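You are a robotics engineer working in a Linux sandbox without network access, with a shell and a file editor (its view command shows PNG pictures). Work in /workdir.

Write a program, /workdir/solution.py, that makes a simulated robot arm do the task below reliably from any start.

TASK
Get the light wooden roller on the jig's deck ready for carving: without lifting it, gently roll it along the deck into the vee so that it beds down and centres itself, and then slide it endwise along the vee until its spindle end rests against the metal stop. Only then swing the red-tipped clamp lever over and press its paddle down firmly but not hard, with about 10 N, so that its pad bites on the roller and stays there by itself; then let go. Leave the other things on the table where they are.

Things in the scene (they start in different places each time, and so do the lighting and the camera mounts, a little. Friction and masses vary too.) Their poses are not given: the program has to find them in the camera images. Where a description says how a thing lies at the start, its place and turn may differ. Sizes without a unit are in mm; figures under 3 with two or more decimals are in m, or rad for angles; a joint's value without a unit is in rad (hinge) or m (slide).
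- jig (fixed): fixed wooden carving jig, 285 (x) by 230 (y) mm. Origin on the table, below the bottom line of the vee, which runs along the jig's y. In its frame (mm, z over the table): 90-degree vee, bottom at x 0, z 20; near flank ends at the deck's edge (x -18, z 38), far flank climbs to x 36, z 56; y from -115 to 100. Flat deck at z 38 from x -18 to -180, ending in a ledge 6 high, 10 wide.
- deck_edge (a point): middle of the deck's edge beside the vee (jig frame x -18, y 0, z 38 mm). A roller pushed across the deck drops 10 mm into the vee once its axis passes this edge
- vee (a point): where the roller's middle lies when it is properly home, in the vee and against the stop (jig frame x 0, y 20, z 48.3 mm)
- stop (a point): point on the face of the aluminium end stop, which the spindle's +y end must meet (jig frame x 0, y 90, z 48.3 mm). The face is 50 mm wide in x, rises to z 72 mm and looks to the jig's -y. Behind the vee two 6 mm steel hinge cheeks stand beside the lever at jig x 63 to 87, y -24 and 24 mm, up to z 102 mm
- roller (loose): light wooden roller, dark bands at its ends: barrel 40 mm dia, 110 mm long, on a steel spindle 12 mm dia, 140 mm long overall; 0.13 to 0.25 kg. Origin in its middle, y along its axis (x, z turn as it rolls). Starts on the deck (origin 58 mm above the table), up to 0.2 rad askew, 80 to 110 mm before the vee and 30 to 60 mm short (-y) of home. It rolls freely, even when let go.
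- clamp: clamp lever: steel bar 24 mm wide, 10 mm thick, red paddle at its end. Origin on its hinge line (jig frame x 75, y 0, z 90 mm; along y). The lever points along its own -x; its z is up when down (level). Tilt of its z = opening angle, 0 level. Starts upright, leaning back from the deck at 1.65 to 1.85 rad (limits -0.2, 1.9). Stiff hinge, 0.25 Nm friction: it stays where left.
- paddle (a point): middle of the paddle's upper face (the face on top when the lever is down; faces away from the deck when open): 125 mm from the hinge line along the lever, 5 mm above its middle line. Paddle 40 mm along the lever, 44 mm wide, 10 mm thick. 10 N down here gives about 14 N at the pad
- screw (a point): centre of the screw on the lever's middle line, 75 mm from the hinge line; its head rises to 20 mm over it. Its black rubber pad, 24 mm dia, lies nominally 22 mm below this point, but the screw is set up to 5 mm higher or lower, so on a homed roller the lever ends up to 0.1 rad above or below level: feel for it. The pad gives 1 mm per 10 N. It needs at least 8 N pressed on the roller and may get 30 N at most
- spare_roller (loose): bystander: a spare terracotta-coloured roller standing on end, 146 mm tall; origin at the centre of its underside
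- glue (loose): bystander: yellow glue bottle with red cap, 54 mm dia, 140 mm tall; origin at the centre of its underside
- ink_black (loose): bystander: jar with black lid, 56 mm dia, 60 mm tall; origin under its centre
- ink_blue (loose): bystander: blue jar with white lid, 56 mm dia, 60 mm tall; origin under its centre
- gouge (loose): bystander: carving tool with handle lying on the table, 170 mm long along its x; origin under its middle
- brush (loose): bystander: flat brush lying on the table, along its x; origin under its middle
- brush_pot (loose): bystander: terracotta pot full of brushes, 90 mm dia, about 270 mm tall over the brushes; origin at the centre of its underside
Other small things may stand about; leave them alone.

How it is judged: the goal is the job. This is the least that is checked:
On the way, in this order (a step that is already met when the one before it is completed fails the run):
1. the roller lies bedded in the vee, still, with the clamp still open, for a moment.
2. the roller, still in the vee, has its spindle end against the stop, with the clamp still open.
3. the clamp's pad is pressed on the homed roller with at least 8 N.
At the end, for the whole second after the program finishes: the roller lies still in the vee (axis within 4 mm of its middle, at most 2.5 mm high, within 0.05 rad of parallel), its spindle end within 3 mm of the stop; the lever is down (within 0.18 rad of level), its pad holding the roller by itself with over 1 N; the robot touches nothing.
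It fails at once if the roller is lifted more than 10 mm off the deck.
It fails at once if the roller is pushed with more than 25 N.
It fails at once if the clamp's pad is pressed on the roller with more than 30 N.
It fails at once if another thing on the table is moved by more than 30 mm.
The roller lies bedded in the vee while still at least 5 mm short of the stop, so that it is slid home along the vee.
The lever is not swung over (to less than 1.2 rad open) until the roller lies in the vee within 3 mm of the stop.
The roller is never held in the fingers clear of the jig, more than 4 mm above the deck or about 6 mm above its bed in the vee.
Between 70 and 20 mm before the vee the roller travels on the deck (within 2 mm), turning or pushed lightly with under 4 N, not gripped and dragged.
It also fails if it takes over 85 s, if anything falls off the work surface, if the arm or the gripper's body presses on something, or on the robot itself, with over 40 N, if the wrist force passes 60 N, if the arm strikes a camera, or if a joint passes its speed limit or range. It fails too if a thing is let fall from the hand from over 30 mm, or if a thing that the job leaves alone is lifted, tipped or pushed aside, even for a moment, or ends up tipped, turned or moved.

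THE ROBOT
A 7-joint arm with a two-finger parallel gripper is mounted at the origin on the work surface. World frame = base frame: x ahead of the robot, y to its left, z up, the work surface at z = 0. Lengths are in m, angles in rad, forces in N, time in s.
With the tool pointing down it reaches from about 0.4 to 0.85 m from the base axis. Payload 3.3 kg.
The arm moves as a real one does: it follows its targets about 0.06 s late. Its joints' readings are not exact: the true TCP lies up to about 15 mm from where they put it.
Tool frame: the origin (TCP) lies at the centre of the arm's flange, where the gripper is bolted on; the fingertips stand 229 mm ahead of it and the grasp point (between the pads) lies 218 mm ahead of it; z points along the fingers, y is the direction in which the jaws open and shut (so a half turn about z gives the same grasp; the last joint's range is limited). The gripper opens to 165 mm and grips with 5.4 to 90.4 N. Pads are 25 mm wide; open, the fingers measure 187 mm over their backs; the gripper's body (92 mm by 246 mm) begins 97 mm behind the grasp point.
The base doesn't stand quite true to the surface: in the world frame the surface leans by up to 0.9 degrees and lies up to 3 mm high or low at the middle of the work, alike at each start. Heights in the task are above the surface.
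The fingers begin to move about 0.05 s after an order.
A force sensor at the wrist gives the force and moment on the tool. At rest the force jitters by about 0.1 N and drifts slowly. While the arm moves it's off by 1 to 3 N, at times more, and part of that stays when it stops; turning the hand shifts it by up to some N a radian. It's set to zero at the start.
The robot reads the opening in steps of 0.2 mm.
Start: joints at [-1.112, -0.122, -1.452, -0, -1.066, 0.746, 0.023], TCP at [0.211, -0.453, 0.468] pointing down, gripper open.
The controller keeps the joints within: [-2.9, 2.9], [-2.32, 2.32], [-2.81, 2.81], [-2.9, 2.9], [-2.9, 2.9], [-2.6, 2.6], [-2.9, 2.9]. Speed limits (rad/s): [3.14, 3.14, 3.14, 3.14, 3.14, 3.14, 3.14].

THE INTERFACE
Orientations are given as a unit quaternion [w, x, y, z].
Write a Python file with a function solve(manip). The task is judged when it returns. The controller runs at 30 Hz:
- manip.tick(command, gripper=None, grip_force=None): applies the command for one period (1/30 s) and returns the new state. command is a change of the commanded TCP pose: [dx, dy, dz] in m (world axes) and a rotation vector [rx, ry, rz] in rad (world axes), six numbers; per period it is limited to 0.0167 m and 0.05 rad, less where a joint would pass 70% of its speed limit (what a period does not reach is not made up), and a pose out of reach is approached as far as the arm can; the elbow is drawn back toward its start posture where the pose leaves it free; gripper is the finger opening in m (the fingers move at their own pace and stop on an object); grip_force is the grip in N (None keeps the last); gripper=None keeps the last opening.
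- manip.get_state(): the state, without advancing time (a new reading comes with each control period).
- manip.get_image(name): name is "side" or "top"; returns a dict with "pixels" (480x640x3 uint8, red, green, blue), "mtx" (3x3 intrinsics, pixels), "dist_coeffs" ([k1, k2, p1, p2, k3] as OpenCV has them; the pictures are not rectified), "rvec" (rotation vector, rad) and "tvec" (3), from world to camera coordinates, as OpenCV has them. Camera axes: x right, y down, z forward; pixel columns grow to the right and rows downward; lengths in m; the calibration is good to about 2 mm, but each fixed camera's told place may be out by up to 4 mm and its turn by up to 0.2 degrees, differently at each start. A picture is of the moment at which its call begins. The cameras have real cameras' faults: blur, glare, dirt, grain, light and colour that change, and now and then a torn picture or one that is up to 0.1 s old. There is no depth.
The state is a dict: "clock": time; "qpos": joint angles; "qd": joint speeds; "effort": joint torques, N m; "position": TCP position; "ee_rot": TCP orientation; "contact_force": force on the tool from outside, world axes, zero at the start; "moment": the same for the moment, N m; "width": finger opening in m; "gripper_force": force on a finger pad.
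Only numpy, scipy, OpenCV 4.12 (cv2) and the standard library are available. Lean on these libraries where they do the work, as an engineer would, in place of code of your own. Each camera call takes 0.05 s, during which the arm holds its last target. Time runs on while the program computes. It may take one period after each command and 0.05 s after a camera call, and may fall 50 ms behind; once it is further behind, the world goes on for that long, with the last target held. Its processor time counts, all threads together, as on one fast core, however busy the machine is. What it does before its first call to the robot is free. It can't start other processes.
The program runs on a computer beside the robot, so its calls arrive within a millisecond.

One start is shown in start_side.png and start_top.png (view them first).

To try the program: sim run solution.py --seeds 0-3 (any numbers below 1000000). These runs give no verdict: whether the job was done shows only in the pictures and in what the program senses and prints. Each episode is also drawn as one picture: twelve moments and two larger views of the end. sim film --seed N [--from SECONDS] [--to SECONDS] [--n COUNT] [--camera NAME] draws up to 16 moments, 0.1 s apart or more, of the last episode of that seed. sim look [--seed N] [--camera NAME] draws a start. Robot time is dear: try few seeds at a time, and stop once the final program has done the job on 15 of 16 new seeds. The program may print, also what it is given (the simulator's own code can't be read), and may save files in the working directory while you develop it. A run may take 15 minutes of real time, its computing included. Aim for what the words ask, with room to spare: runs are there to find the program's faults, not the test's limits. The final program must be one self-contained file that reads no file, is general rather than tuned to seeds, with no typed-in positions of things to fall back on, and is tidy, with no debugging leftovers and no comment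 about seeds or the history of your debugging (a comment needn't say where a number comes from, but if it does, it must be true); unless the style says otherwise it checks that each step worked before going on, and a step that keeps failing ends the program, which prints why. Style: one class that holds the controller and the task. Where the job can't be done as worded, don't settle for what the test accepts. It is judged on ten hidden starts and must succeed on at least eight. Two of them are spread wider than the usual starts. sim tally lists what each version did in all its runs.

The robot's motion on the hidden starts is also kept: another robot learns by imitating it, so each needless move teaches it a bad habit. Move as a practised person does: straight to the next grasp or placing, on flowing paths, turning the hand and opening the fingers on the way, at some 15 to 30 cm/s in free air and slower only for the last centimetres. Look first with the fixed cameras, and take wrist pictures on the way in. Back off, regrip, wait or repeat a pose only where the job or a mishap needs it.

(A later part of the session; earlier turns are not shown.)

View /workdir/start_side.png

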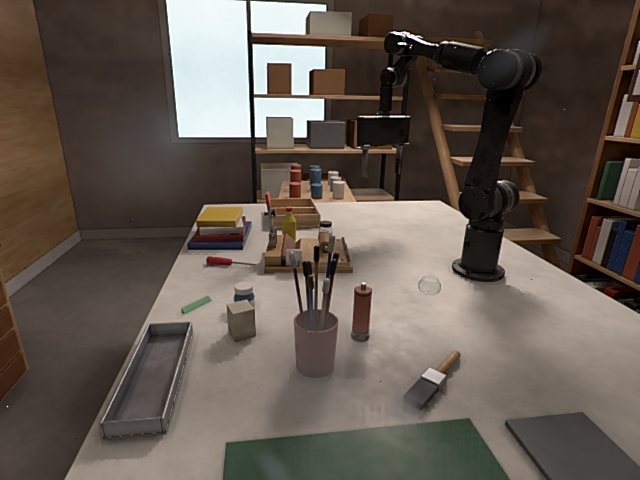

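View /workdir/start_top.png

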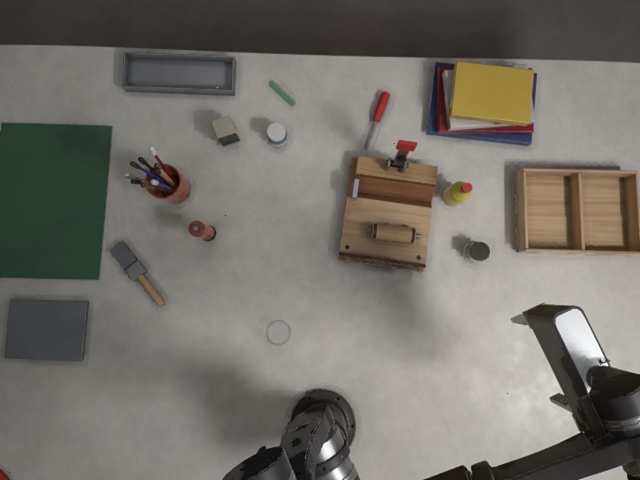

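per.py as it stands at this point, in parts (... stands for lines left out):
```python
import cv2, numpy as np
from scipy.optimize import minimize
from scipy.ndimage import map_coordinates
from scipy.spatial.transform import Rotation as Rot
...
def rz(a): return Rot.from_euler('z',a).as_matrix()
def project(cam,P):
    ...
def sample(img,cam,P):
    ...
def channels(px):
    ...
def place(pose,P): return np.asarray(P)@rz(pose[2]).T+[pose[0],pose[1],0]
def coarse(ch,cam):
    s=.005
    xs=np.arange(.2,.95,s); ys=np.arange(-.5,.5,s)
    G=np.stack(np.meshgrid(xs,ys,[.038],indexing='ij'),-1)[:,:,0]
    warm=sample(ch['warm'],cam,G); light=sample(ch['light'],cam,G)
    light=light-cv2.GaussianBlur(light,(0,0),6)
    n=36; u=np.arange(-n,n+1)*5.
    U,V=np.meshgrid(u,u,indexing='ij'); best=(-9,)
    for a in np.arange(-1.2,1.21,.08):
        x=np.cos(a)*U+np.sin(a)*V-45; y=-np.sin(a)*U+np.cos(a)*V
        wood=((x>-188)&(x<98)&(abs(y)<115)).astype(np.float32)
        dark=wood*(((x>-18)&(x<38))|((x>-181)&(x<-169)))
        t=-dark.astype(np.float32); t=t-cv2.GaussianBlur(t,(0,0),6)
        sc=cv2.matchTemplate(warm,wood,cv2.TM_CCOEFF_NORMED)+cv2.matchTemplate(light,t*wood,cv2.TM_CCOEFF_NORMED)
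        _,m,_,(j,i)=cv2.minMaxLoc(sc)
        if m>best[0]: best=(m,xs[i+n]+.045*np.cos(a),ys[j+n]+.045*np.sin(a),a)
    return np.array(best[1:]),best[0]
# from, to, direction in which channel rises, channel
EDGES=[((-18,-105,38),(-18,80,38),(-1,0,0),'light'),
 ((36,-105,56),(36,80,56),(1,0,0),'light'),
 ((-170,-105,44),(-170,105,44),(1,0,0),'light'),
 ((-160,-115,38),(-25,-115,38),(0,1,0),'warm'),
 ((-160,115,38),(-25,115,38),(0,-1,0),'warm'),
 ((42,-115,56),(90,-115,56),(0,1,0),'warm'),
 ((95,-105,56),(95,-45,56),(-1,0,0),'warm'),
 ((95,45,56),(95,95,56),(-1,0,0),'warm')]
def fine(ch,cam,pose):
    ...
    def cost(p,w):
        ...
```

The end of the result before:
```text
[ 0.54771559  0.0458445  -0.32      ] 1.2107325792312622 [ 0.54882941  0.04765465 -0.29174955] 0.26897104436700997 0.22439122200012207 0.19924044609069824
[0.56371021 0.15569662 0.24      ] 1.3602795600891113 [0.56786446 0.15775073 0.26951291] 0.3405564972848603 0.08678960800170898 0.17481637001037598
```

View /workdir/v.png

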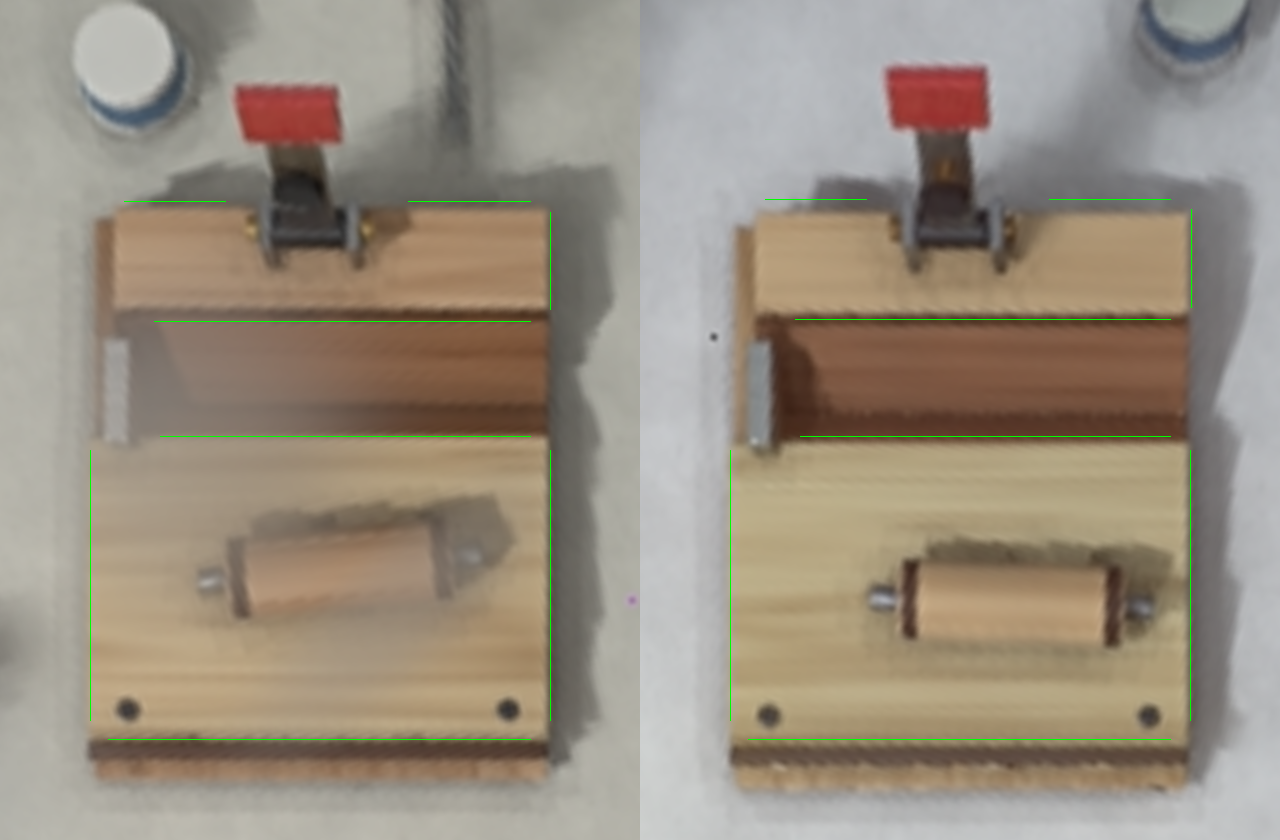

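```bash
cd /workdir; python3 - <<'E'
s=open('per.py').read()
s=s.replace("((36,-105,56),(36,80,56)","((41,-105,56),(41,80,56)").replace("(95,-105,56),(95,-45,56)","(91,-105,56),(91,-45,56)").replace("(95,45,56),(95,95,56)","(91,45,56),(91,95,56)").replace("(42,-115,56),(90,-115,56)","(45,-115,56),(86,-115,56)")
s+='''
def roller(ch,cam,pose):
    s=.002
    xs=np.arange(-.175,-.015,s); ys=np.arange(-.15,.12,s)
    G=np.stack(np.meshgrid(xs,ys,[.068],indexing='ij'),-1)[:,:,0]
    L=sample(ch['light'],cam,place(pose,G))
    L=L-cv2.blur(L,(11,1))
    u=np.arange(-18,19)*2.;v=np.arange(-33,34)*2.
    U,V=np.meshgrid(u,v,indexing='ij');best=(-9,)
    for a in np.arange(-.4,.41,.025):
        x=np.cos(a)*U+np.sin(a)*V; y=-np.sin(a)*U+np.cos(a)*V
        t=-(np.exp(-.5*((abs(y)-49.5)/3)**2)*np.clip((20-abs(x))/3,0,1)).astype(np.float32)
        t=t-cv2.blur(t,(11,1))
        _,m,_,(j,i)=cv2.minMaxLoc(cv2.matchTemplate(L,t,cv2.TM_CCOEFF_NORMED))
        if m>best[0]: best=(m,xs[i+18],ys[j+33],a)
    return np.array(best[1:]),best[0]
def lever_pts(a,r,y,h):
    return np.stack(np.broadcast_arrays(.075-r*np.cos(a)+h*np.sin(a),y,.09+r*np.sin(a)+h*np.cos(a)),-1)
'''
open('per.py','w').write(s)
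E
cat > head.py <<'E'
import pickle,os
DT=1/30
class A:
    def __init__(s,m):
        s.m=m;s.s=m.get_state();s.p=s.s['position'].copy();s.R=Rot.from_quat(s.s['ee_rot'],scalar_first=True);s.log=[];s.pics=[];s.tag=''
    def tip(s): return s.s['position']+Rot.from_quat(s.s['ee_rot'],scalar_first=True).apply([0,0,.229])
    def ctip(s): return s.p+s.R.apply([0,0,.229])
    def step(s,tip,R,g=None):
        p=tip-R.apply([0,0,.229])
        s.s=s.m.tick(np.r_[p-s.p,(R*s.R.inv()).as_rotvec()],gripper=g);s.p=p;s.R=R
        s.log.append(dict(s.s,tag=s.tag,cmd=tip,tip=s.tip()))
    def move(s,tip,R=None,v=.2,g=None):
        R=s.R if R is None else R;t0=s.ctip();R0=s.R;rv=(R*R0.inv()).as_rotvec()
        n=int(max(np.linalg.norm(tip-t0)/v*1.5,np.linalg.norm(rv)*1.5,.3)/DT)
        for i in range(1,n+1):
            u=i/n;u=u*u*(3-2*u);s.step(t0+(tip-t0)*u,Rot.from_rotvec(rv*u)*R0,g)
    def hold(s,n):
        for i in range(n): s.step(s.ctip(),s.R)
    def guard(s,d,dist,v,f):
        s.hold(3);f0=s.s['contact_force'].copy()
        for i in range(int(dist/v/DT)):
            s.step(s.ctip()+d*v*DT,s.R)
            if -(s.s['contact_force']-f0)@d>f: return True
        return False
    def pic(s,name):
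        s.hold(5);s.pics.append(dict(name=name,state=s.s,top=s.m.get_image('top'),side=s.m.get_image('side')))
E
cat > body1.py <<'E'
def solve(m):
    a=A(m);ims=[m.get_image('top') for _ in range(3)];k=ims[0]
    a.pics.append(dict(name='start',state=a.s,top=k,side=m.get_image('side')))
    ch=channels(np.median([i['pixels'] for i in ims],0));q,_=fine(ch,k,coarse(ch,k)[0]);r,sc=roller(ch,k,q);print(q,r,sc)
    W=lambda *p:place(q,np.array(p,float));D=lambda *p:rz(q[2])@np.array(p,float)
    R=Rot.from_euler('z',q[2])*Rot.from_euler('y',np.pi)
    try:
        a.tag='go';a.move(W(r[0]-.045,r[1],.2),R,g=.05);a.pic('high')
        a.move(W(r[0]-.045,r[1],.09));a.pic('hover')
        a.tag='touch';print(a.guard(D(0,0,-1),.075,.02,4),a.tip());a.pic('touch')
        z=a.tip()[2]-.038
        a.tag='up';a.move(a.ctip()+[0,0,.008])
        a.tag='push';print(a.guard(D(1,0,0),-.042-(r[0]-.045),.04,6));a.pic('pushed')
        a.tag='go';a.move(W(-.06,r[1],.1+z),g=0);a.move(W(-.01,-.13,.1+z));a.pic('end')
        a.move(W(-.15,-.2,.2));a.pic('away')
    finally:
        pickle.dump(dict(log=a.log,pics=a.pics,q=q,r=r),open('data/e_%d.pkl'%int(abs(k['tvec'][0])*1e6),'wb'))
E
cat per.py head.py body1.py > exp.py; sim run exp.py --seeds 1
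```

```text
seed 1: ran (16.75 s, 0.12 s of it while the program computed)
  peaks (forces smoothed over 0.04 s; joint_speed as a share of its limit): {'wrist_N': 10.25, 'joint_speed': 0.17}
  printed:
    [0.56548115 0.15674211 0.26698732] [-0.103 -0.026 -0.025] 0.8731821179389954
    True [0.42903356 0.09229904 0.04173352]
    False
seed 1 drawn, picture: /workdir/pics/film_3_1.png
1 run
```

View /workdir/pics/film_3_1.png

```bash
cd /workdir; cat > v2.py <<'E'
import pickle,sys
from per import *
d=pickle.load(open(sys.argv[1],'rb'));q=d['q']
rows=[]
for p in d['pics'][1:]:
    s=p['state'];R=Rot.from_quat(s['ee_rot'],scalar_first=True);r=[]
    for c in('top','side'):
        k=p[c];im=k['pixels'][...,::-1]
        c0=project(k,s['position']+R.apply([0,0,.15])).astype(int)
        o=cv2.resize(cv2.getRectSubPix(im.copy(),(161,161),tuple(map(float,c0))),None,fx=4,fy=4,interpolation=cv2.INTER_CUBIC)
        o=(255*(o/255)**.7).astype(np.uint8)
        for P in [(0,0,0),(0,0,.229)]+[(x,y,.121) for x in(-.046,.046) for y in(-.123,.123)]:
            uv=(project(k,s['position']+R.apply(P))-c0+80.5)*4
            cv2.circle(o,tuple(uv.astype(int)),3,(0,255,0),-1)
        r.append(o)
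    rows.append(np.vstack(r))
cv2.imwrite('v.png',np.hstack(rows[:3]));cv2.imwrite('v2.png',np.hstack(rows[3:]))
for l in d['log']:
    if l['tag'] in('touch','push','up'): print(l['tag'],round(l['clock'],2),(rz(q[2]).T@(l['cmd']-[q[0],q[1],0])*1e3).round(1),(rz(q[2]).T@(l['tip']-[q[0],q[1],0])*1e3).round(1),(rz(q[2]).T@l['contact_force']).round(2),l['moment'].round(2))
print(d['log'][-1])
E
python3 v2.py data/e_33630.pkl
```

View /workdir/v.png

View /workdir/v2.png

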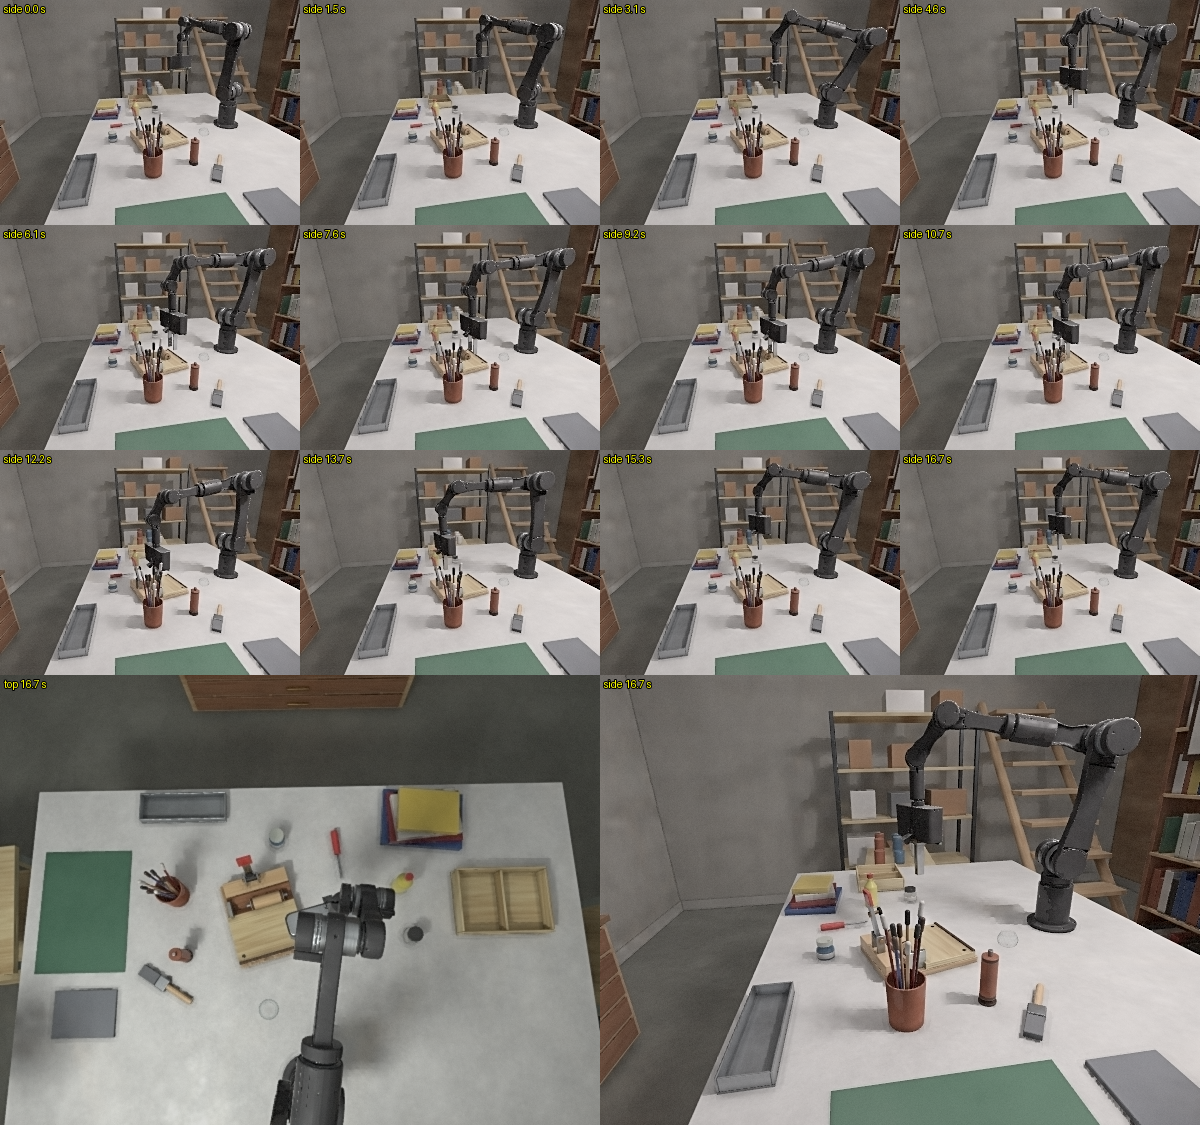

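```text
touch 6.08 [-148.  -26.   90.] [-149.   -26.3   91.2] [0.28 0.61 0.1 ] [ 0.03 -0.01 -0.01]
touch 6.12 [-148.  -26.   90.] [-148.9  -26.3   91.2] [0.36 0.86 0.12] [ 0.02 -0.04 -0.02]
touch 6.15 [-148.  -26.   90.] [-149.   -26.3   91.2] [ 0.17  0.83 -0.11] [ 0.03 -0.03 -0.01]
touch 6.18 [-148.   -26.    89.3] [-149.   -26.3   91.2] [0.1  0.79 0.18] [ 0.03 -0.01 -0.02]
touch 6.22 [-148.   -26.    88.7] [-148.8  -26.4   91.1] [0.13 1.13 0.93] [ 0.03 -0.02 -0.01]
touch 6.25 [-148.  -26.   88.] [-148.6  -26.3   90.8] [0.51 1.26 0.65] [ 0.03 -0.04 -0.02]
touch 6.28 [-148.   -26.    87.3] [-148.6  -26.4   90.3] [0.21 0.81 0.06] [ 0.03 -0.01 -0.01]
touch 6.32 [-148.   -26.    86.7] [-148.6  -26.4   89.6] [-0.09  0.99 -0.33] [ 0.03 -0.03 -0.03]
touch 6.35 [-148.  -26.   86.] [-148.7  -26.4   89. ] [-0.25  0.76 -0.36] [ 0.03 -0.02 -0.02]
touch 6.38 [-148.   -26.    85.3] [-148.7  -26.4   88.2] [-0.16  0.87 -0.2 ] [ 0.03 -0.02 -0.01]
touch 6.42 [-148.   -26.    84.7] [-148.8  -26.3   87.5] [0.33 1.   0.42] [ 0.02 -0.01 -0.01]
touch 6.45 [-148.  -26.   84.] [-148.9  -26.4   86.8] [ 0.65  0.63 -0.27] [ 0.02 -0.03 -0.03]
touch 6.48 [-148.   -26.    83.3] [-148.9  -26.3   86. ] [ 0.61  0.35 -0.53] [ 0.03 -0.03 -0.01]
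touch 6.52 [-148.   -26.    82.7] [-149.   -26.3   85.3] [0.47 0.2  0.04] [ 0.01 -0.04 -0.01]
touch 6.55 [-148.  -26.   82.] [-148.9  -26.3   84.6] [0.79 1.22 0.34] [ 0.03 -0.04 -0.01]
touch 6.58 [-148.   -26.    81.3] [-149.   -26.3   83.9] [0.45 0.81 0.28] [ 0.02 -0.02 -0.01]
touch 6.62 [-148.   -26.    80.7] [-149.   -26.3   83.1] [ 0.62  0.85 -0.34] [ 0.02 -0.02  0.  ]
touch 6.65 [-148.  -26.   80.] [-149.   -26.3   82.4] [0.63 0.37 0.15] [ 0.04 -0.02 -0.02]
touch 6.68 [-148.   -26.    79.3] [-149.1  -26.2   81.7] [-0.13  0.35  0.14] [ 0.04 -0.03 -0.03]
touch 6.72 [-148.   -26.    78.7] [-149.   -26.2   81.1] [-0.33  0.02  0.48] [ 0.03 -0.02 -0.  ]
touch 6.75 [-148.  -26.   78.] [-149.   -26.2   80.4] [0.68 0.48 0.29] [ 0.03 -0.03 -0.01]
touch 6.78 [-148.   -26.    77.3] [-149.1  -26.2   79.7] [ 0.02  0.97 -0.11] [ 0.03 -0.03 -0.01]
touch 6.82 [-148.   -26.    76.7] [-149.1  -26.2   79. ] [ 0.67  0.85 -0.72] [ 0.01 -0.03 -0.03]
touch 6.85 [-148.  -26.   76.] [-149.1  -26.2   78.3] [ 0.62  1.15 -0.41] [ 0.02 -0.02 -0.01]
touch 6.88 [-148.   -26.    75.3] [-149.1  -26.2   77.6] [ 0.85  0.74 -0.19] [ 0.01 -0.04 -0.01]
touch 6.92 [-148.   -26.    74.7] [-149.1  -26.1   76.9] [ 0.08  1.15 -0.29] [ 0.03 -0.03 -0.02]
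touch 6.95 [-148.  -26.   74.] [-149.1  -26.2   76.3] [0.11 1.07 0.29] [ 0.02 -0.02 -0.02]
touch 6.98 [-148.   -26.    73.3] [-149.1  -26.2   75.6] [0.65 0.54 0.12] [ 0.02 -0.01 -0.02]
touch 7.02 [-148.   -26.    72.7] [-149.1  -26.2   74.9] [0.7  0.35 0.14] [ 0.03 -0.03 -0.01]
touch 7.05 [-148.  -26.   72.] [-149.1  -26.1   74.3] [ 1.12  0.29 -0.32] [ 0.03 -0.04  0.  ]
touch 7.08 [-148.   -26.    71.3] [-149.1  -26.1   73.6] [0.43 0.44 0.28] [ 0.03 -0.02 -0.  ]
touch 7.12 [-148.   -26.    70.7] [-149.1  -26.2   72.9] [0.1  1.37 0.46] [ 0.02 -0.01  0.  ]
touch 7.15 [-148.  -26.   70.] [-149.1  -26.2   72.3] [0.34 1.28 0.22] [ 0.02 -0.04 -0.  ]
touch 7.18 [-148.   -26.    69.3] [-149.1  -26.1   71.6] [-0.17  0.91 -0.44] [ 0.02 -0.04 -0.01]
touch 7.22 [-148.   -26.    68.7] [-149.1  -26.2   70.9] [ 0.41  0.65 -0.23] [ 0.02 -0.03 -0.01]
touch 7.25 [-148.  -26.   68.] [-149.1  -26.1   70.3] [ 0.12  0.4  -0.14] [ 0.02 -0.02  0.01]
touch 7.28 [-148.   -26.    67.3] [-149.1  -26.1   69.6] [ 0.16 -0.16 -0.17] [ 0.04 -0.02 -0.  ]
touch 7.32 [-148.   -26.    66.7] [-149.1  -26.1   69. ] [-0.17  0.2   0.25] [ 0.03 -0.02 -0.01]
touch 7.35 [-148.  -26.   66.] [-149.1  -26.1   68.3] [-0.44  0.37  0.38] [ 0.02 -0.02 -0.01]
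touch 7.38 [-148.   -26.    65.3] [-149.1  -26.1   67.6] [-0.12  0.28  0.38] [ 0.03 -0.02  0.  ]
touch 7.42 [-148.   -26.    64.7] [-149.1  -26.1   66.9] [0.15 0.39 0.1 ] [ 0.02 -0.02 -0.01]
touch 7.45 [-148.  -26.   64.] [-149.1  -26.2   66.3] [0.37 0.67 0.57] [ 0.03 -0.03 -0.01]
touch 7.48 [-148.   -26.    63.3] [-149.1  -26.1   65.6] [0.21 0.6  0.29] [ 0.03 -0.01 -0.01]
touch 7.52 [-148.   -26.    62.7] [-149.1  -26.1   64.9] [-0.02  0.73  0.46] [ 0.03 -0.02 -0.02]
touch 7.55 [-148.  -26.   62.] [-149.1  -26.1   64.3] [-0.14  0.36  0.14] [ 0.02 -0.03 -0.03]
touch 7.58 [-148.   -26.    61.3] [-149.1  -26.1   63.6] [0.09 0.7  0.24] [ 0.02 -0.01 -0.02]
touch 7.62 [-148.   -26.    60.7] [-149.1  -26.1   63. ] [ 0.02  0.7  -0.42] [ 0.02 -0.02 -0.02]
touch 7.65 [-148.  -26.   60.] [-149.1  -26.1   62.3] [0.29 0.04 0.19] [ 0.01 -0.02 -0.02]
touch 7.68 [-148.   -26.    59.3] [-149.1  -26.1   61.6] [ 0.39 -0.27  0.35] [ 0.02 -0.03 -0.01]
touch 7.72 [-148.   -26.    58.7] [-149.1  -26.1   60.9] [0.72 0.48 0.51] [ 0.03 -0.02 -0.01]
touch 7.75 [-148.  -26.   58.] [-149.1  -26.1   60.3] [ 0.24 -0.14  0.89] [ 0.02 -0.02 -0.01]
touch 7.78 [-148.   -26.    57.3] [-149.1  -26.2   59.6] [ 0.29 -0.03  0.8 ] [ 0.02 -0.03 -0.  ]
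touch 7.82 [-148.   -26.    56.7] [-149.1  -26.1   58.9] [0.09 0.79 1.14] [ 0.02 -0.04 -0.01]
touch 7.85 [-148.  -26.   56.] [-149.1  -26.1   58.3] [0.16 1.17 0.11] [ 0.03 -0.04 -0.01]
touch 7.88 [-148.   -26.    55.3] [-149.1  -26.1   57.6] [ 0.66  0.59 -0.1 ] [ 0.03 -0.03  0.  ]
touch 7.92 [-148.   -26.    54.7] [-149.1  -26.1   56.9] [-0.16  0.26  0.4 ] [ 0.03 -0.02 -0.01]
touch 7.95 [-148.  -26.   54.] [-149.1  -26.1   56.3] [1.06 0.27 0.58] [ 0.03 -0.03 -0.  ]
touch 7.98 [-148.   -26.    53.3] [-149.1  -26.1   55.6] [0.49 0.27 0.77] [ 0.03 -0.02 -0.  ]
touch 8.02 [-148.   -26.    52.7] [-149.1  -26.1   54.9] [0.59 0.82 0.75] [ 0.03 -0.03 -0.01]
touch 8.05 [-148.  -26.   52.] [-149.1  -26.2   54.3] [ 0.18  1.07 -0.13] [ 0.02 -0.01 -0.01]
touch 8.08 [-148.   -26.    51.3] [-149.1  -26.2   53.6] [0.27 0.82 0.51] [ 0.02 -0.02 -0.01]
touch 8.12 [-148.   -26.    50.7] [-149.1  -26.1   52.9] [0.61 0.75 0.46] [ 0.03 -0.02 -0.02]
touch 8.15 [-148.  -26.   50.] [-149.1  -26.1   52.3] [0.76 0.26 0.42] [ 0.02 -0.01 -0.  ]
touch 8.18 [-148.   -26.    49.3] [-149.1  -26.1   51.6] [0.69 0.55 0.06] [ 0.02 -0.02 -0.02]
touch 8.22 [-148.   -26.    48.7] [-149.1  -26.1   50.9] [ 0.8   1.1  -0.49] [ 0.02 -0.03 -0.01]
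touch 8.25 [-148.  -26.   48.] [-149.1  -26.1   50.3] [-0.05  1.09  0.03] [ 0.02 -0.03 -0.01]
touch 8.28 [-148.   -26.    47.3] [-149.1  -26.1   49.6] [-0.11  0.99  0.47] [ 0.01 -0.03 -0.  ]
touch 8.32 [-148.   -26.    46.7] [-149.1  -26.2   49. ] [-0.08  0.4   0.14] [ 0.01 -0.04 -0.01]
touch 8.35 [-148.  -26.   46.] [-149.1  -26.1   48.3] [0.03 0.56 0.08] [ 0.03 -0.02 -0.01]
touch 8.38 [-148.   -26.    45.3] [-149.1  -26.1   47.6] [0.13 0.46 0.76] [ 0.02 -0.   -0.02]
touch 8.42 [-148.   -26.    44.7] [-149.1  -26.1   46.9] [0.49 0.68 0.73] [ 0.02 -0.03 -0.02]
touch 8.45 [-148.  -26.   44.] [-149.   -26.1   46.4] [0.63 0.6  1.29] [ 0.02 -0.12 -0.01]
touch 8.48 [-148.   -26.    43.3] [-148.6  -26.1   45.8] [1.38 1.08 0.05] [ 0.06 -0.08 -0.02]
touch 8.52 [-148.   -26.    42.7] [-148.7  -26.2   45.1] [0.35 0.76 0.58] [ 0.03 -0.14 -0.03]
touch 8.55 [-148.  -26.   42.] [-148.7  -26.1   44.5] [0.65 1.16 0.62] [ 0.04 -0.14 -0.01]
touch 8.58 [-148.   -26.    41.3] [-148.6  -26.2   43.8] [1.   0.86 0.34] [ 0.04 -0.15  0.01]
touch 8.62 [-148.   -26.    40.7] [-148.6  -26.2   43.1] [1.13 1.16 0.21] [ 0.04 -0.16  0.01]
touch 8.65 [-148.  -26.   40.] [-148.6  -26.2   42.4] [0.73 0.81 0.7 ] [ 0.04 -0.18  0.  ]
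touch 8.68 [-148.   -26.    39.3] [-148.6  -26.2   41.8] [1.   0.54 2.52] [ 0.06 -0.2   0.01]
touch 8.72 [-148.   -26.    38.7] [-148.6  -26.2   41.7] [-0.22  0.73  8.72] [ 0.03  0.01 -0.  ]
touch 8.75 [-148.   -26.    38.7] [-148.6  -26.1   41.7] [ 0.05  0.79 11.21] [0.05 0.03 0.02]
touch 8.78 [-148.   -26.    38.7] [-148.6  -26.2   41.7] [-0.05  0.91 10.6 ] [0.07 0.02 0.02]
touch 8.82 [-148.   -26.    38.7] [-148.6  -26.2   41.7] [-0.13  0.79 10.55] [0.08 0.03 0.03]
touch 8.85 [-148.   -26.    38.7] [-148.6  -26.1   41.7] [ 0.02  0.92 10.31] [0.08 0.03 0.02]
touch 8.88 [-148.   -26.    38.7] [-148.6  -26.1   41.7] [-0.1   0.89 10.33] [0.08 0.04 0.03]
up 9.02 [-148.   -26.    38.9] [-148.6  -26.2   41.7] [-0.04  0.89 10.21] [0.09 0.05 0.02]
up 9.05 [-148.   -26.    39.7] [-148.6  -26.1   41.7] [-0.06  0.88 10.24] [0.08 0.03 0.04]
up 9.08 [-148.   -26.    40.7] [-148.6  -26.2   41.7] [-0.08  0.9  10.23] [0.08 0.03 0.02]
up 9.12 [-148.  -26.   42.] [-148.6  -26.2   41.8] [-0.04  0.8   8.55] [0.06 0.02 0.02]
up 9.15 [-148.   -26.    43.3] [-148.6  -26.2   41.8] [0.12 0.66 3.52] [0.05 0.02 0.01]
up 9.18 [-148.   -26.    44.6] [-148.7  -26.1   42. ] [ 2.17  0.51 -1.7 ] [ 0.16 -0.44  0.05]
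up 9.22 [-148.   -26.    45.7] [-148.7  -26.1   42.4] [ 2.99  0.49 -2.23] [ 0.22 -0.63  0.07]
up 9.25 [-148.   -26.    46.4] [-148.7  -26.1   43.3] [ 3.46  0.73 -2.02] [ 0.28 -0.65  0.07]
up 9.28 [-148.   -26.    46.7] [-148.7  -26.    44.3] [ 3.15  0.97 -1.73] [ 0.26 -0.62  0.06]
push 9.32 [-148.   -26.    46.7] [-148.8  -26.    45.1] [ 2.91  1.01 -1.74] [ 0.27 -0.61  0.07]
push 9.35 [-148.   -26.    46.7] [-148.8  -26.1   45.6] [ 2.63  0.65 -1.87] [ 0.27 -0.63  0.06]
push 9.38 [-148.   -26.    46.7] [-148.9  -26.    45.8] [ 2.59  0.75 -2.64] [ 0.28 -0.68  0.08]
push 9.42 [-146.7  -26.    46.7] [-148.9  -26.    46. ] [ 2.56  0.93 -3.48] [ 0.28 -0.67  0.08]
push 9.45 [-145.3  -26.    46.7] [-148.9  -26.    46.6] [ 0.6   0.95 -0.42] [ 0.08 -0.19  0.01]
push 9.48 [-144.   -26.    46.7] [-148.8  -26.    47.1] [0.01 0.68 0.05] [ 0.    0.04 -0.01]
push 9.52 [-142.7  -26.    46.7] [-148.2  -26.    47.5] [-0.26  0.74  0.28] [ 0.01  0.02 -0.01]
push 9.55 [-141.3  -26.    46.7] [-147.2  -26.    47.7] [0.34 1.17 0.47] [ 0.02  0.02 -0.01]
push 9.58 [-140.   -26.    46.7] [-145.7  -26.    47.9] [0.02 1.67 1.18] [ 0.01  0.01 -0.02]
push 9.62 [-138.7  -26.    46.7] [-143.6  -26.    48. ] [-0.68  0.78  0.69] [ 0.02  0.01 -0.01]
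push 9.65 [-137.3  -26.    46.7] [-141.7  -26.    48.2] [ 0.81 -0.09  0.17] [ 0.03 -0.06 -0.01]
push 9.68 [-136.   -26.    46.7] [-140.   -26.1   48.3] [1.04 0.01 0.34] [ 0.02 -0.05 -0.01]
push 9.72 [-134.7  -26.    46.7] [-138.5  -26.1   48.3] [0.53 0.57 0.42] [ 0.03 -0.02 -0.03]
push 9.75 [-133.3  -26.    46.7] [-137.   -26.1   48.3] [0.25 0.8  0.89] [ 0.02 -0.02 -0.03]
push 9.78 [-132.   -26.    46.7] [-135.7  -26.1   48.2] [-0.14  0.09  0.87] [ 0.02 -0.03 -0.01]
push 9.82 [-130.7  -26.    46.7] [-134.2  -26.1   48.2] [0.79 0.24 0.83] [ 0.03 -0.03 -0.02]
push 9.85 [-129.3  -26.    46.7] [-132.8  -26.1   48.2] [0.2  0.31 0.42] [ 0.03 -0.04 -0.01]
push 9.88 [-128.   -26.    46.7] [-131.4  -26.1   48.1] [0.24 0.33 0.01] [ 0.02 -0.03 -0.  ]
push 9.92 [-126.7  -26.    46.7] [-130.   -26.    48.1] [-0.01  0.93 -0.23] [ 0.02 -0.03 -0.02]
push 9.95 [-125.3  -26.    46.7] [-128.6  -26.1   48.1] [ 0.2   0.47 -0.56] [ 0.02 -0.04 -0.  ]
push 9.98 [-124.   -26.    46.7] [-127.3  -26.1   48. ] [ 0.51  0.78 -0.62] [ 0.03 -0.04 -0.01]
push 10.02 [-122.7  -26.    46.7] [-125.9  -26.    48. ] [ 0.56  0.96 -0.35] [ 0.03 -0.02 -0.01]
push 10.05 [-121.3  -26.    46.7] [-125.   -26.1   48. ] [1.44 0.49 1.5 ] [-0.02  0.07 -0.17]
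push 10.08 [-120.   -26.    46.7] [-124.5  -26.    48. ] [0.81 0.2  0.5 ] [-0.    0.03 -0.02]
push 10.12 [-118.7  -26.    46.7] [-124.  -26.   48.] [-1.38 -0.05  1.85] [-0.14  0.26 -0.04]
push 10.15 [-117.3  -26.    46.7] [-122.7  -26.    47.9] [-0.8  -0.14  2.05] [-0.15  0.2  -0.05]
push 10.18 [-116.   -26.    46.7] [-121.1  -26.    47.8] [-0.39  0.82  2.15] [-0.07  0.22 -0.01]
push 10.22 [-114.7  -26.    46.7] [-119.5  -26.1   47.9] [-0.37 -0.57  1.74] [-0.05  0.18 -0.02]
push 10.25 [-113.3  -26.    46.7] [-117.8  -26.    47.9] [-0.33  0.49  1.56] [-0.03  0.18 -0.02]
push 10.28 [-112.   -26.    46.7] [-116.2  -26.    48. ] [ 0.05 -0.48  1.41] [-0.04  0.18 -0.01]
push 10.32 [-110.7  -26.    46.7] [-114.7  -26.    48. ] [-0.01 -0.36  1.19] [-0.04  0.19 -0.01]
push 10.35 [-109.3  -26.    46.7] [-113.2  -26.    48. ] [-0.39 -0.04  1.57] [-0.06  0.2  -0.01]
push 10.38 [-108.   -26.    46.7] [-111.8  -26.    48. ] [-0.36  0.22  1.39] [-0.05  0.21 -0.02]
push 10.42 [-106.7  -26.    46.7] [-110.4  -26.    48. ] [-0.95  0.5   0.96] [-0.04  0.22 -0.02]
push 10.45 [-105.3  -26.    46.7] [-108.9  -26.    48. ] [-0.55  0.65  2.35] [-0.06  0.22 -0.02]
push 10.48 [-104.   -26.    46.7] [-107.5  -26.    48. ] [0.21 0.15 1.49] [-0.04  0.21 -0.03]
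push 10.52 [-102.7  -26.    46.7] [-106.1  -26.    47.9] [-0.38 -0.26  0.83] [-0.04  0.2  -0.03]
push 10.55 [-101.3  -26.    46.7] [-104.7  -26.    48. ] [-0.96  0.01  0.51] [-0.05  0.2  -0.03]
push 10.58 [-100.   -26.    46.7] [-103.3  -26.    48. ] [-0.26  1.    0.79] [-0.04  0.2  -0.04]
push 10.62 [-98.7 -26.   46.7] [-102.  -26.   48.] [0.1  0.14 0.46] [-0.06  0.21 -0.02]
push 10.65 [-97.3 -26.   46.7] [-100.6  -26.    48. ] [-0.54  0.33  0.69] [-0.04  0.21 -0.03]
push 10.68 [-96.  -26.   46.7] [-99.3 -26.1  47.9] [-1.29 -0.11  1.38] [-0.05  0.2  -0.03]
push 10.72 [-94.7 -26.   46.7] [-97.9 -26.1  47.9] [-1.12  0.2   1.47] [-0.06  0.2  -0.01]
push 10.75 [-93.3 -26.   46.7] [-96.5 -26.   48. ] [-0.55  0.66  0.61] [-0.05  0.22 -0.02]
push 10.78 [-92.  -26.   46.7] [-95.2 -26.1  47.9] [-0.22  1.59  0.95] [-0.05  0.22 -0.01]
push 10.82 [-90.7 -26.   46.7] [-93.8 -26.   48. ] [-1.04  1.43  1.12] [-0.05  0.2  -0.02]
push 10.85 [-89.3 -26.   46.7] [-92.5 -26.   48. ] [-0.89  1.63  1.78] [-0.04  0.21 -0.02]
push 10.88 [-88.  -26.   46.7] [-91.2 -26.   48. ] [-0.7   0.45  0.9 ] [-0.05  0.2  -0.02]
push 10.92 [-86.7 -26.   46.7] [-89.8 -26.1  47.9] [-0.19  0.9   1.51] [-0.04  0.2  -0.03]
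push 10.95 [-85.3 -26.   46.7] [-88.4 -26.1  48. ] [-0.24  1.06  1.79] [-0.04  0.18 -0.03]
push 10.98 [-84.  -26.   46.7] [-87.1 -26.1  47.9] [-0.57  0.35  1.73] [-0.05  0.2  -0.01]
push 11.02 [-82.7 -26.   46.7] [-85.8 -26.1  47.9] [-0.86  0.51  1.3 ] [-0.04  0.21 -0.02]
push 11.05 [-81.3 -26.   46.7] [-84.4 -26.   47.9] [-1.21  0.81  1.82] [-0.04  0.2  -0.02]
push 11.08 [-80.  -26.   46.7] [-83.1 -26.1  47.9] [-1.61  0.7   2.09] [-0.05  0.2  -0.01]
push 11.12 [-78.7 -26.   46.7] [-81.7 -26.1  48. ] [-0.48  0.45  1.19] [-0.05  0.2  -0.02]
push 11.15 [-77.3 -26.   46.7] [-80.4 -26.1  48. ] [-0.4   0.26  0.65] [-0.05  0.2  -0.01]
push 11.18 [-76.  -26.   46.7] [-79.1 -26.   47.9] [-0.85  0.77  1.63] [-0.04  0.2  -0.03]
push 11.22 [-74.7 -26.   46.7] [-77.8 -26.1  48. ] [-0.71  0.82  1.42] [-0.05  0.2  -0.02]
push 11.25 [-73.3 -26.   46.7] [-76.4 -26.   47.9] [-0.34  0.49  1.41] [-0.06  0.2  -0.03]
push 11.28 [-72.  -26.   46.7] [-75.1 -26.   48. ] [-0.6   0.83  1.25] [-0.05  0.2  -0.01]
push 11.32 [-70.7 -26.   46.7] [-73.7 -26.   47.9] [-0.34  1.96  1.41] [-0.05  0.2  -0.02]
push 11.35 [-69.3 -26.   46.7] [-72.4 -26.1  48. ] [-0.03  1.35  1.13] [-0.06  0.2  -0.03]
push 11.38 [-68.  -26.   46.7] [-71.1 -26.1  47.9] [-0.45  0.56  1.59] [-0.04  0.21 -0.02]
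push 11.42 [-66.7 -26.   46.7] [-69.8 -26.1  48. ] [-0.08  0.62  0.51] [-0.06  0.2  -0.01]
push 11.45 [-65.3 -26.   46.7] [-68.4 -26.1  48. ] [-0.69 -0.05  0.85] [-0.03  0.19 -0.02]
push 11.48 [-64.  -26.   46.7] [-67.1 -26.1  48. ] [-0.58  0.48  0.8 ] [-0.06  0.21 -0.02]
push 11.52 [-62.7 -26.   46.7] [-65.7 -26.   48. ] [-0.53 -0.17  0.93] [-0.04  0.21 -0.02]
push 11.55 [-61.3 -26.   46.7] [-64.4 -26.1  48. ] [-0.91  0.23  1.78] [-0.05  0.2  -0.03]
push 11.58 [-60.  -26.   46.7] [-63.1 -26.1  47.9] [-0.96  0.9   1.11] [-0.05  0.2  -0.03]
push 11.62 [-58.7 -26.   46.7] [-61.7 -26.1  47.9] [-1.67  0.57  0.82] [-0.06  0.2  -0.03]
push 11.65 [-57.3 -26.   46.7] [-60.4 -26.   47.9] [-1.1  -0.13  1.15] [-0.04  0.2  -0.02]
push 11.68 [-56.  -26.   46.7] [-59.1 -26.   47.9] [-1.59 -0.05  0.71] [-0.06  0.2  -0.01]
push 11.72 [-54.7 -26.   46.7] [-57.7 -26.1  47.9] [-0.9  -0.45  1.24] [-0.05  0.2  -0.03]
push 11.75 [-53.3 -26.   46.7] [-56.4 -26.1  48. ] [-0.65  0.29  1.12] [-0.06  0.2  -0.02]
push 11.78 [-52.  -26.   46.7] [-55.1 -26.1  48. ] [-0.22  0.65  0.67] [-0.04  0.22 -0.02]
push 11.82 [-50.7 -26.   46.7] [-53.8 -26.   47.9] [-0.54  0.75  1.27] [-0.05  0.2  -0.03]
push 11.85 [-49.3 -26.   46.7] [-52.4 -26.   47.9] [-1.43  0.36  2.1 ] [-0.05  0.22 -0.01]
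push 11.88 [-48.  -26.   46.7] [-51.  -26.1  48. ] [-1.03  0.99  1.82] [-0.06  0.2  -0.01]
push 11.92 [-46.7 -26.   46.7] [-49.7 -26.   48. ] [-0.44  0.79  1.4 ] [-0.04  0.18 -0.02]
push 11.95 [-45.3 -26.   46.7] [-48.4 -26.1  48. ] [-0.28  0.04  1.69] [-0.05  0.2  -0.02]
push 11.98 [-44.  -26.   46.7] [-47.1 -26.1  47.9] [-0.55 -0.51  1.14] [-0.04  0.21 -0.01]
push 12.02 [-42.7 -26.   46.7] [-45.8 -26.   47.9] [ 0.45 -0.48  0.8 ] [-0.03  0.19 -0.02]
push 12.05 [-42.7 -26.   46.7] [-44.4 -26.1  47.9] [0.54 0.14 1.18] [-0.04  0.17 -0.01]
push 12.08 [-42.7 -26.   46.7] [-43.3 -26.1  47.9] [ 0.95  0.42 -0.05] [-0.01  0.07 -0.03]
push 12.12 [-42.7 -26.   46.7] [-42.6 -26.1  47.9] [ 0.46  0.72 -0.05] [ 0.02  0.01 -0.02]
push 12.15 [-42.7 -26.   46.7] [-41.9 -26.1  47.9] [ 0.36  0.57 -0.13] [ 0.01  0.02 -0.02]
push 12.18 [-42.7 -26.   46.7] [-41.5 -26.2  47.9] [ 1.36  0.63 -0.1 ] [ 0.05 -0.09 -0.01]
{'clock': 15.35, 'qpos': array([-1.35072346e-01, -1.81413280e-01, -1.57308007e+00, -1.28372331e-03,
       -1.06945530e+00,  6.78750027e-01, -3.97360782e-01]), 'qd': array([ 1.87266823e-02, -3.27615783e-04,  3.40101128e-04, -1.69831872e-04,
       -3.73514707e-05, -7.42324099e-02, -4.85034129e-03]), 'effort': array([  1.26394231, -22.74143992,  23.12045579,  -0.71074697,
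         1.75887168,  -0.29247598,  -0.03438883]), 'position': array([ 0.4719157 , -0.07619088,  0.43033386]), 'ee_rot': array([ 6.63775603e-04, -1.30655703e-01,  9.91427228e-01, -8.35758767e-04]), 'contact_force': array([ 0.53595061,  0.10436774, -0.13043434]), 'moment': array([ 0.01263457,  0.00359473, -0.01666206]), 'gripper_force': 0.0, 'width': 0.000492, 'tag': 'go', 'cmd': array([ 0.47356097, -0.07574591,  0.2       ]), 'tip': array([ 0.47226712, -0.07653066,  0.20133438])}
```

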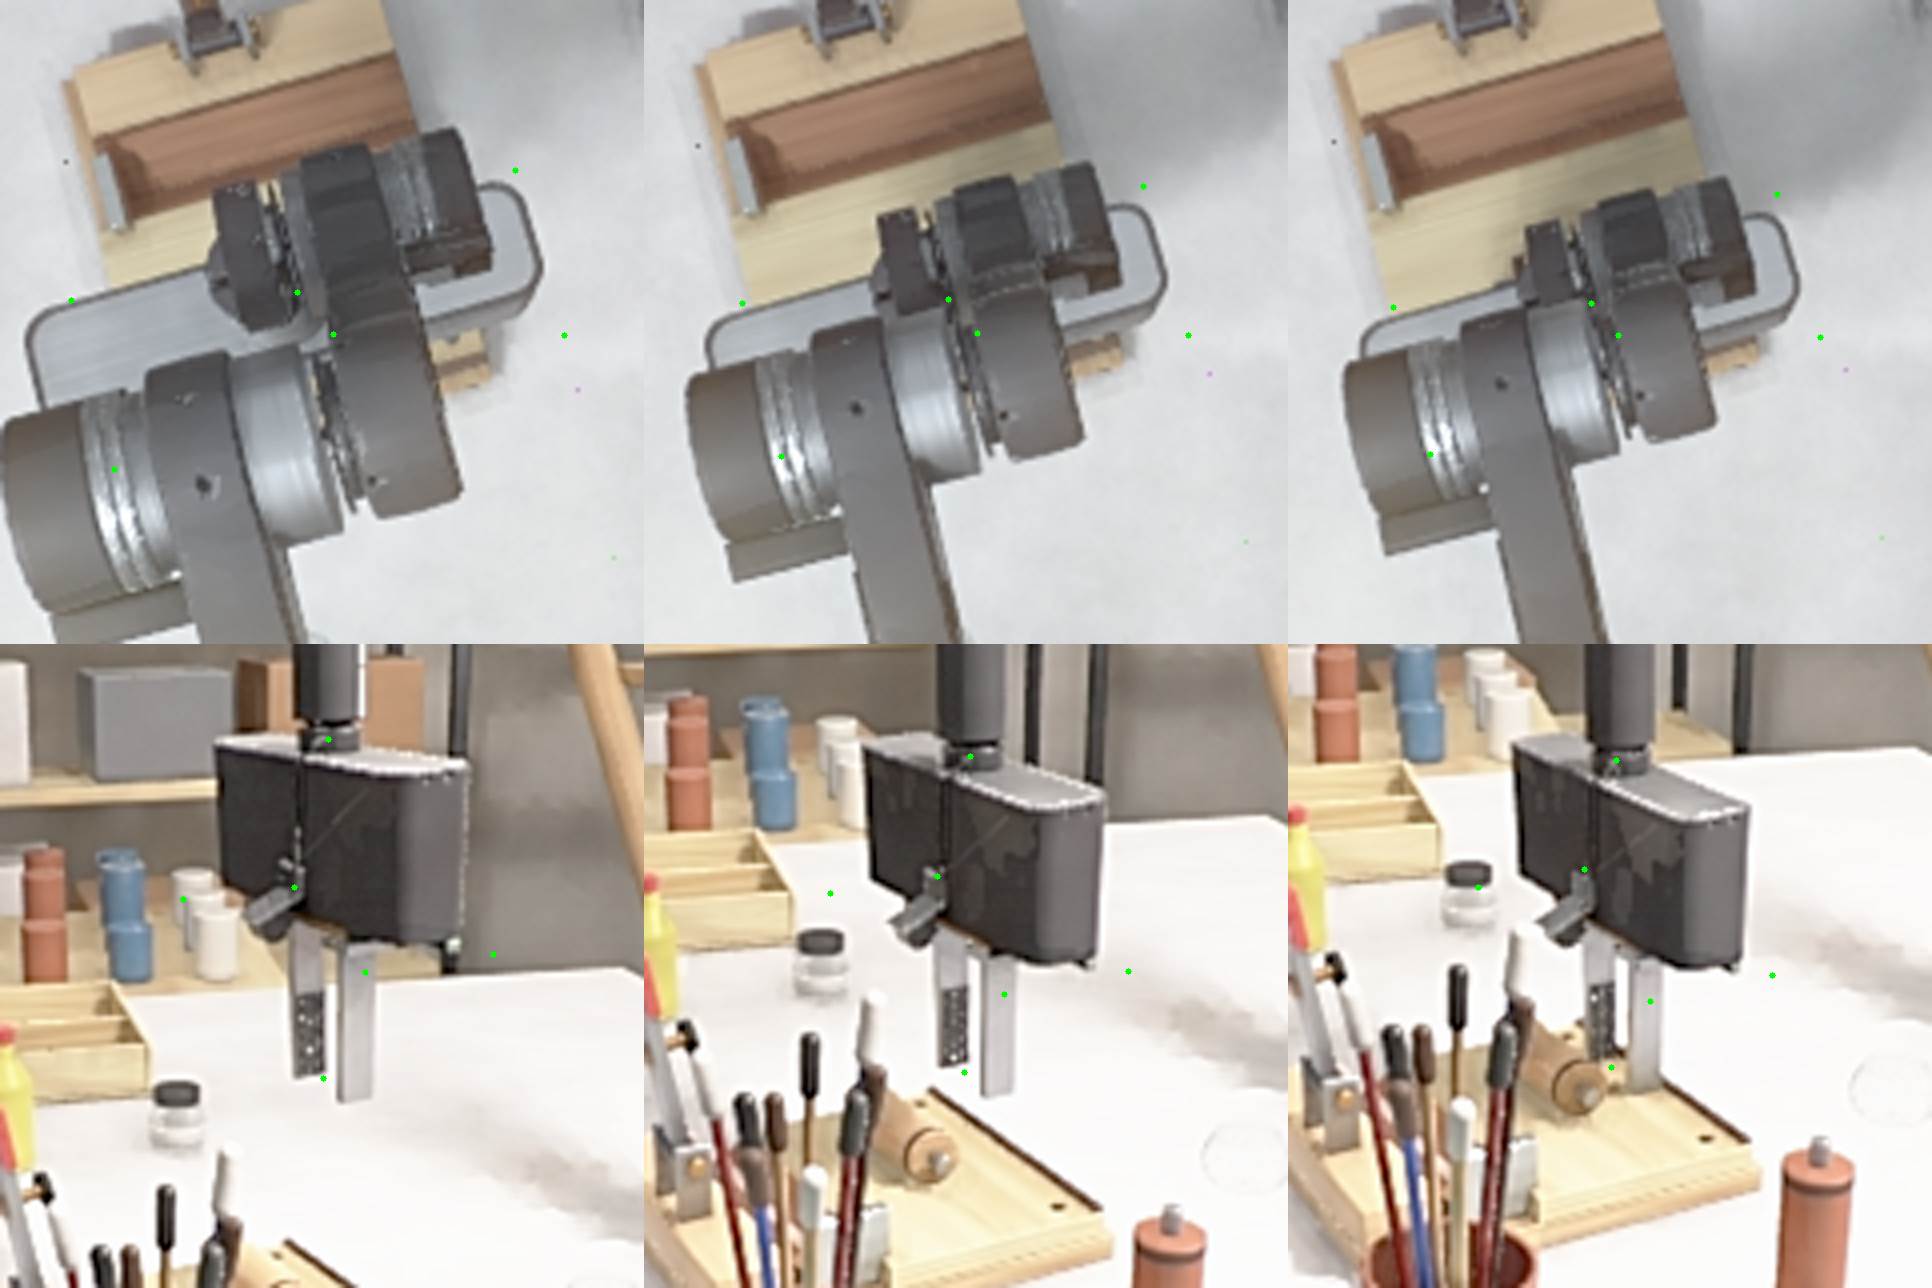

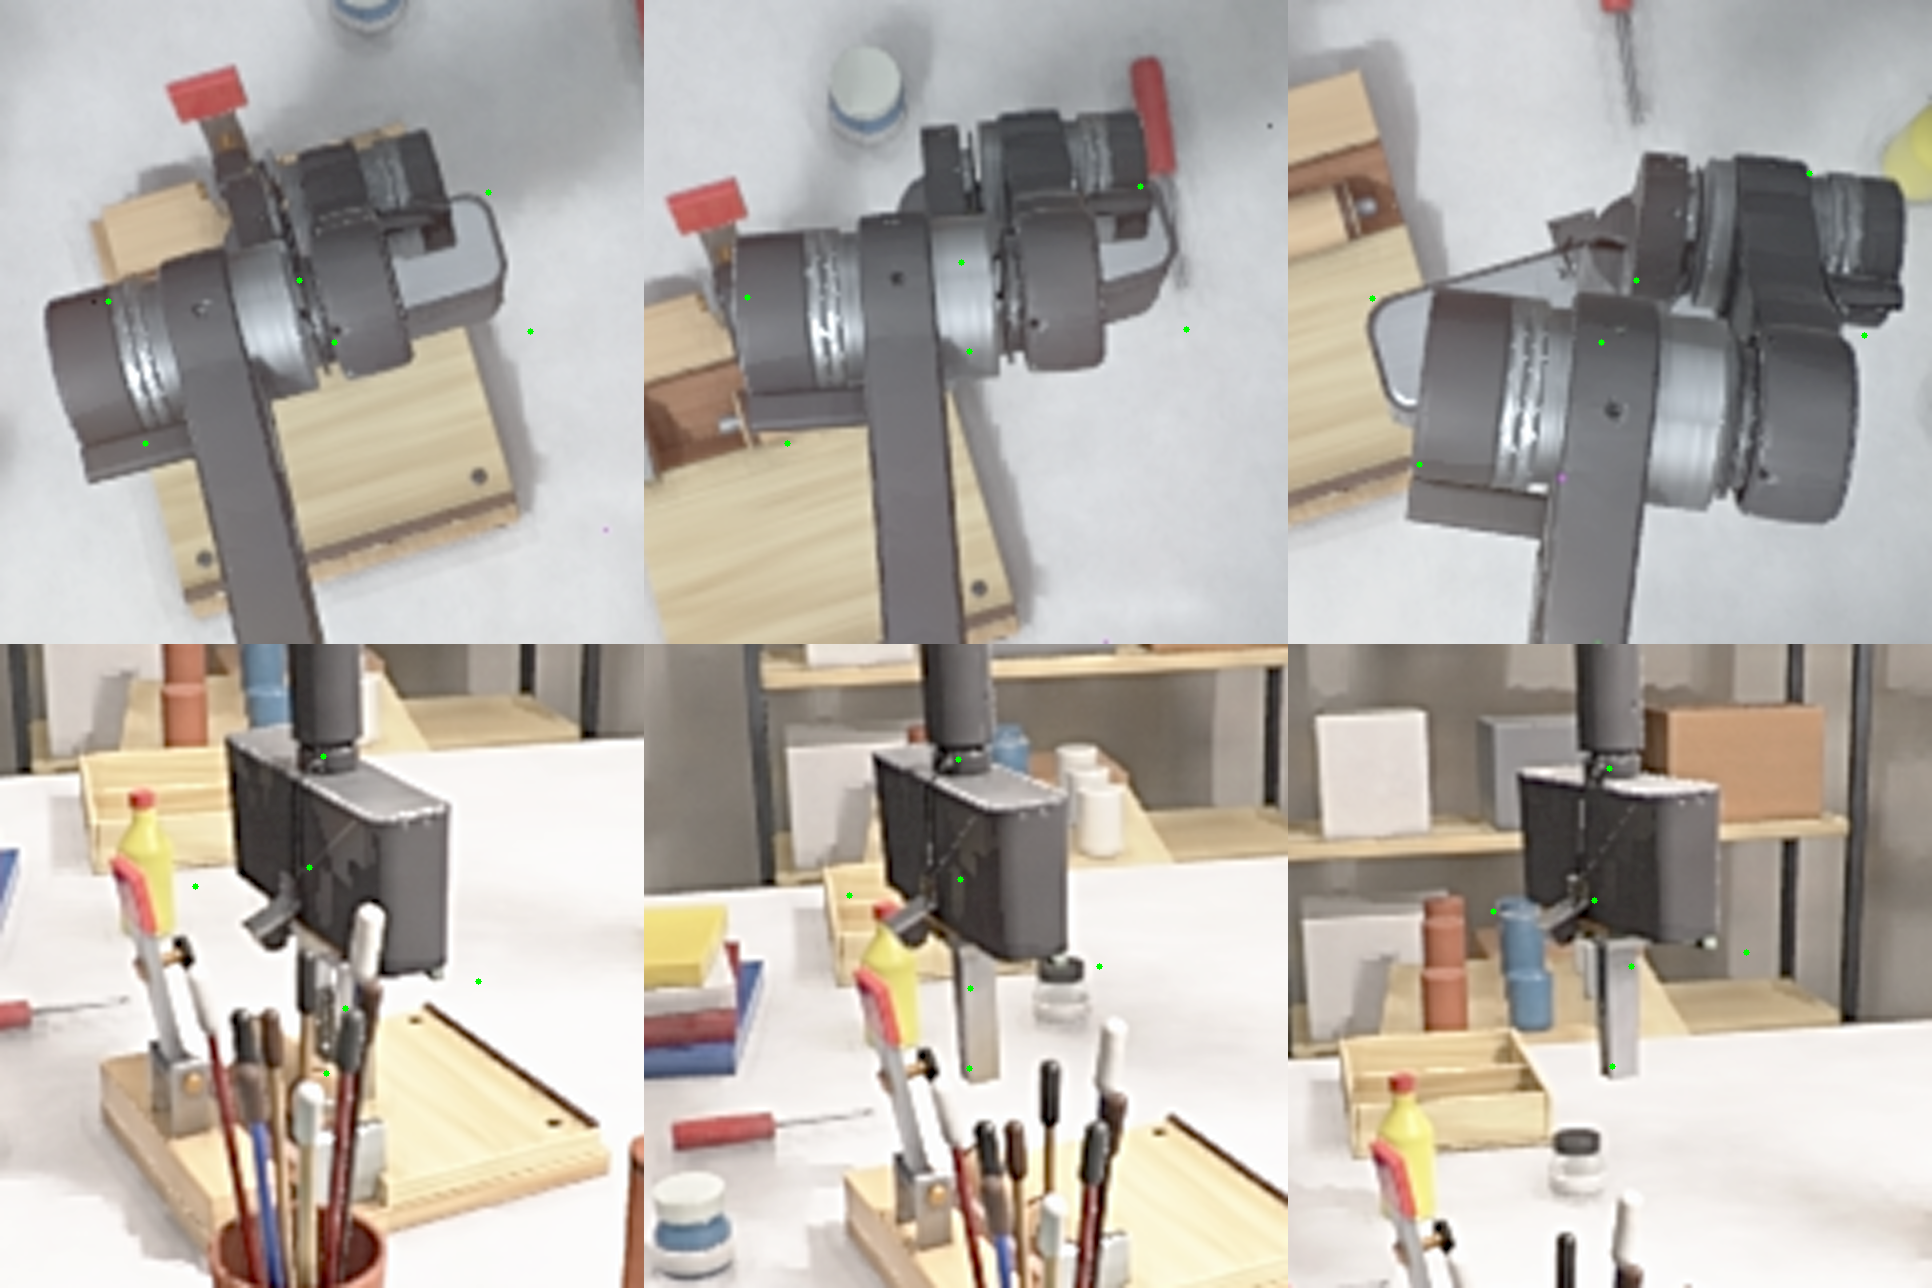

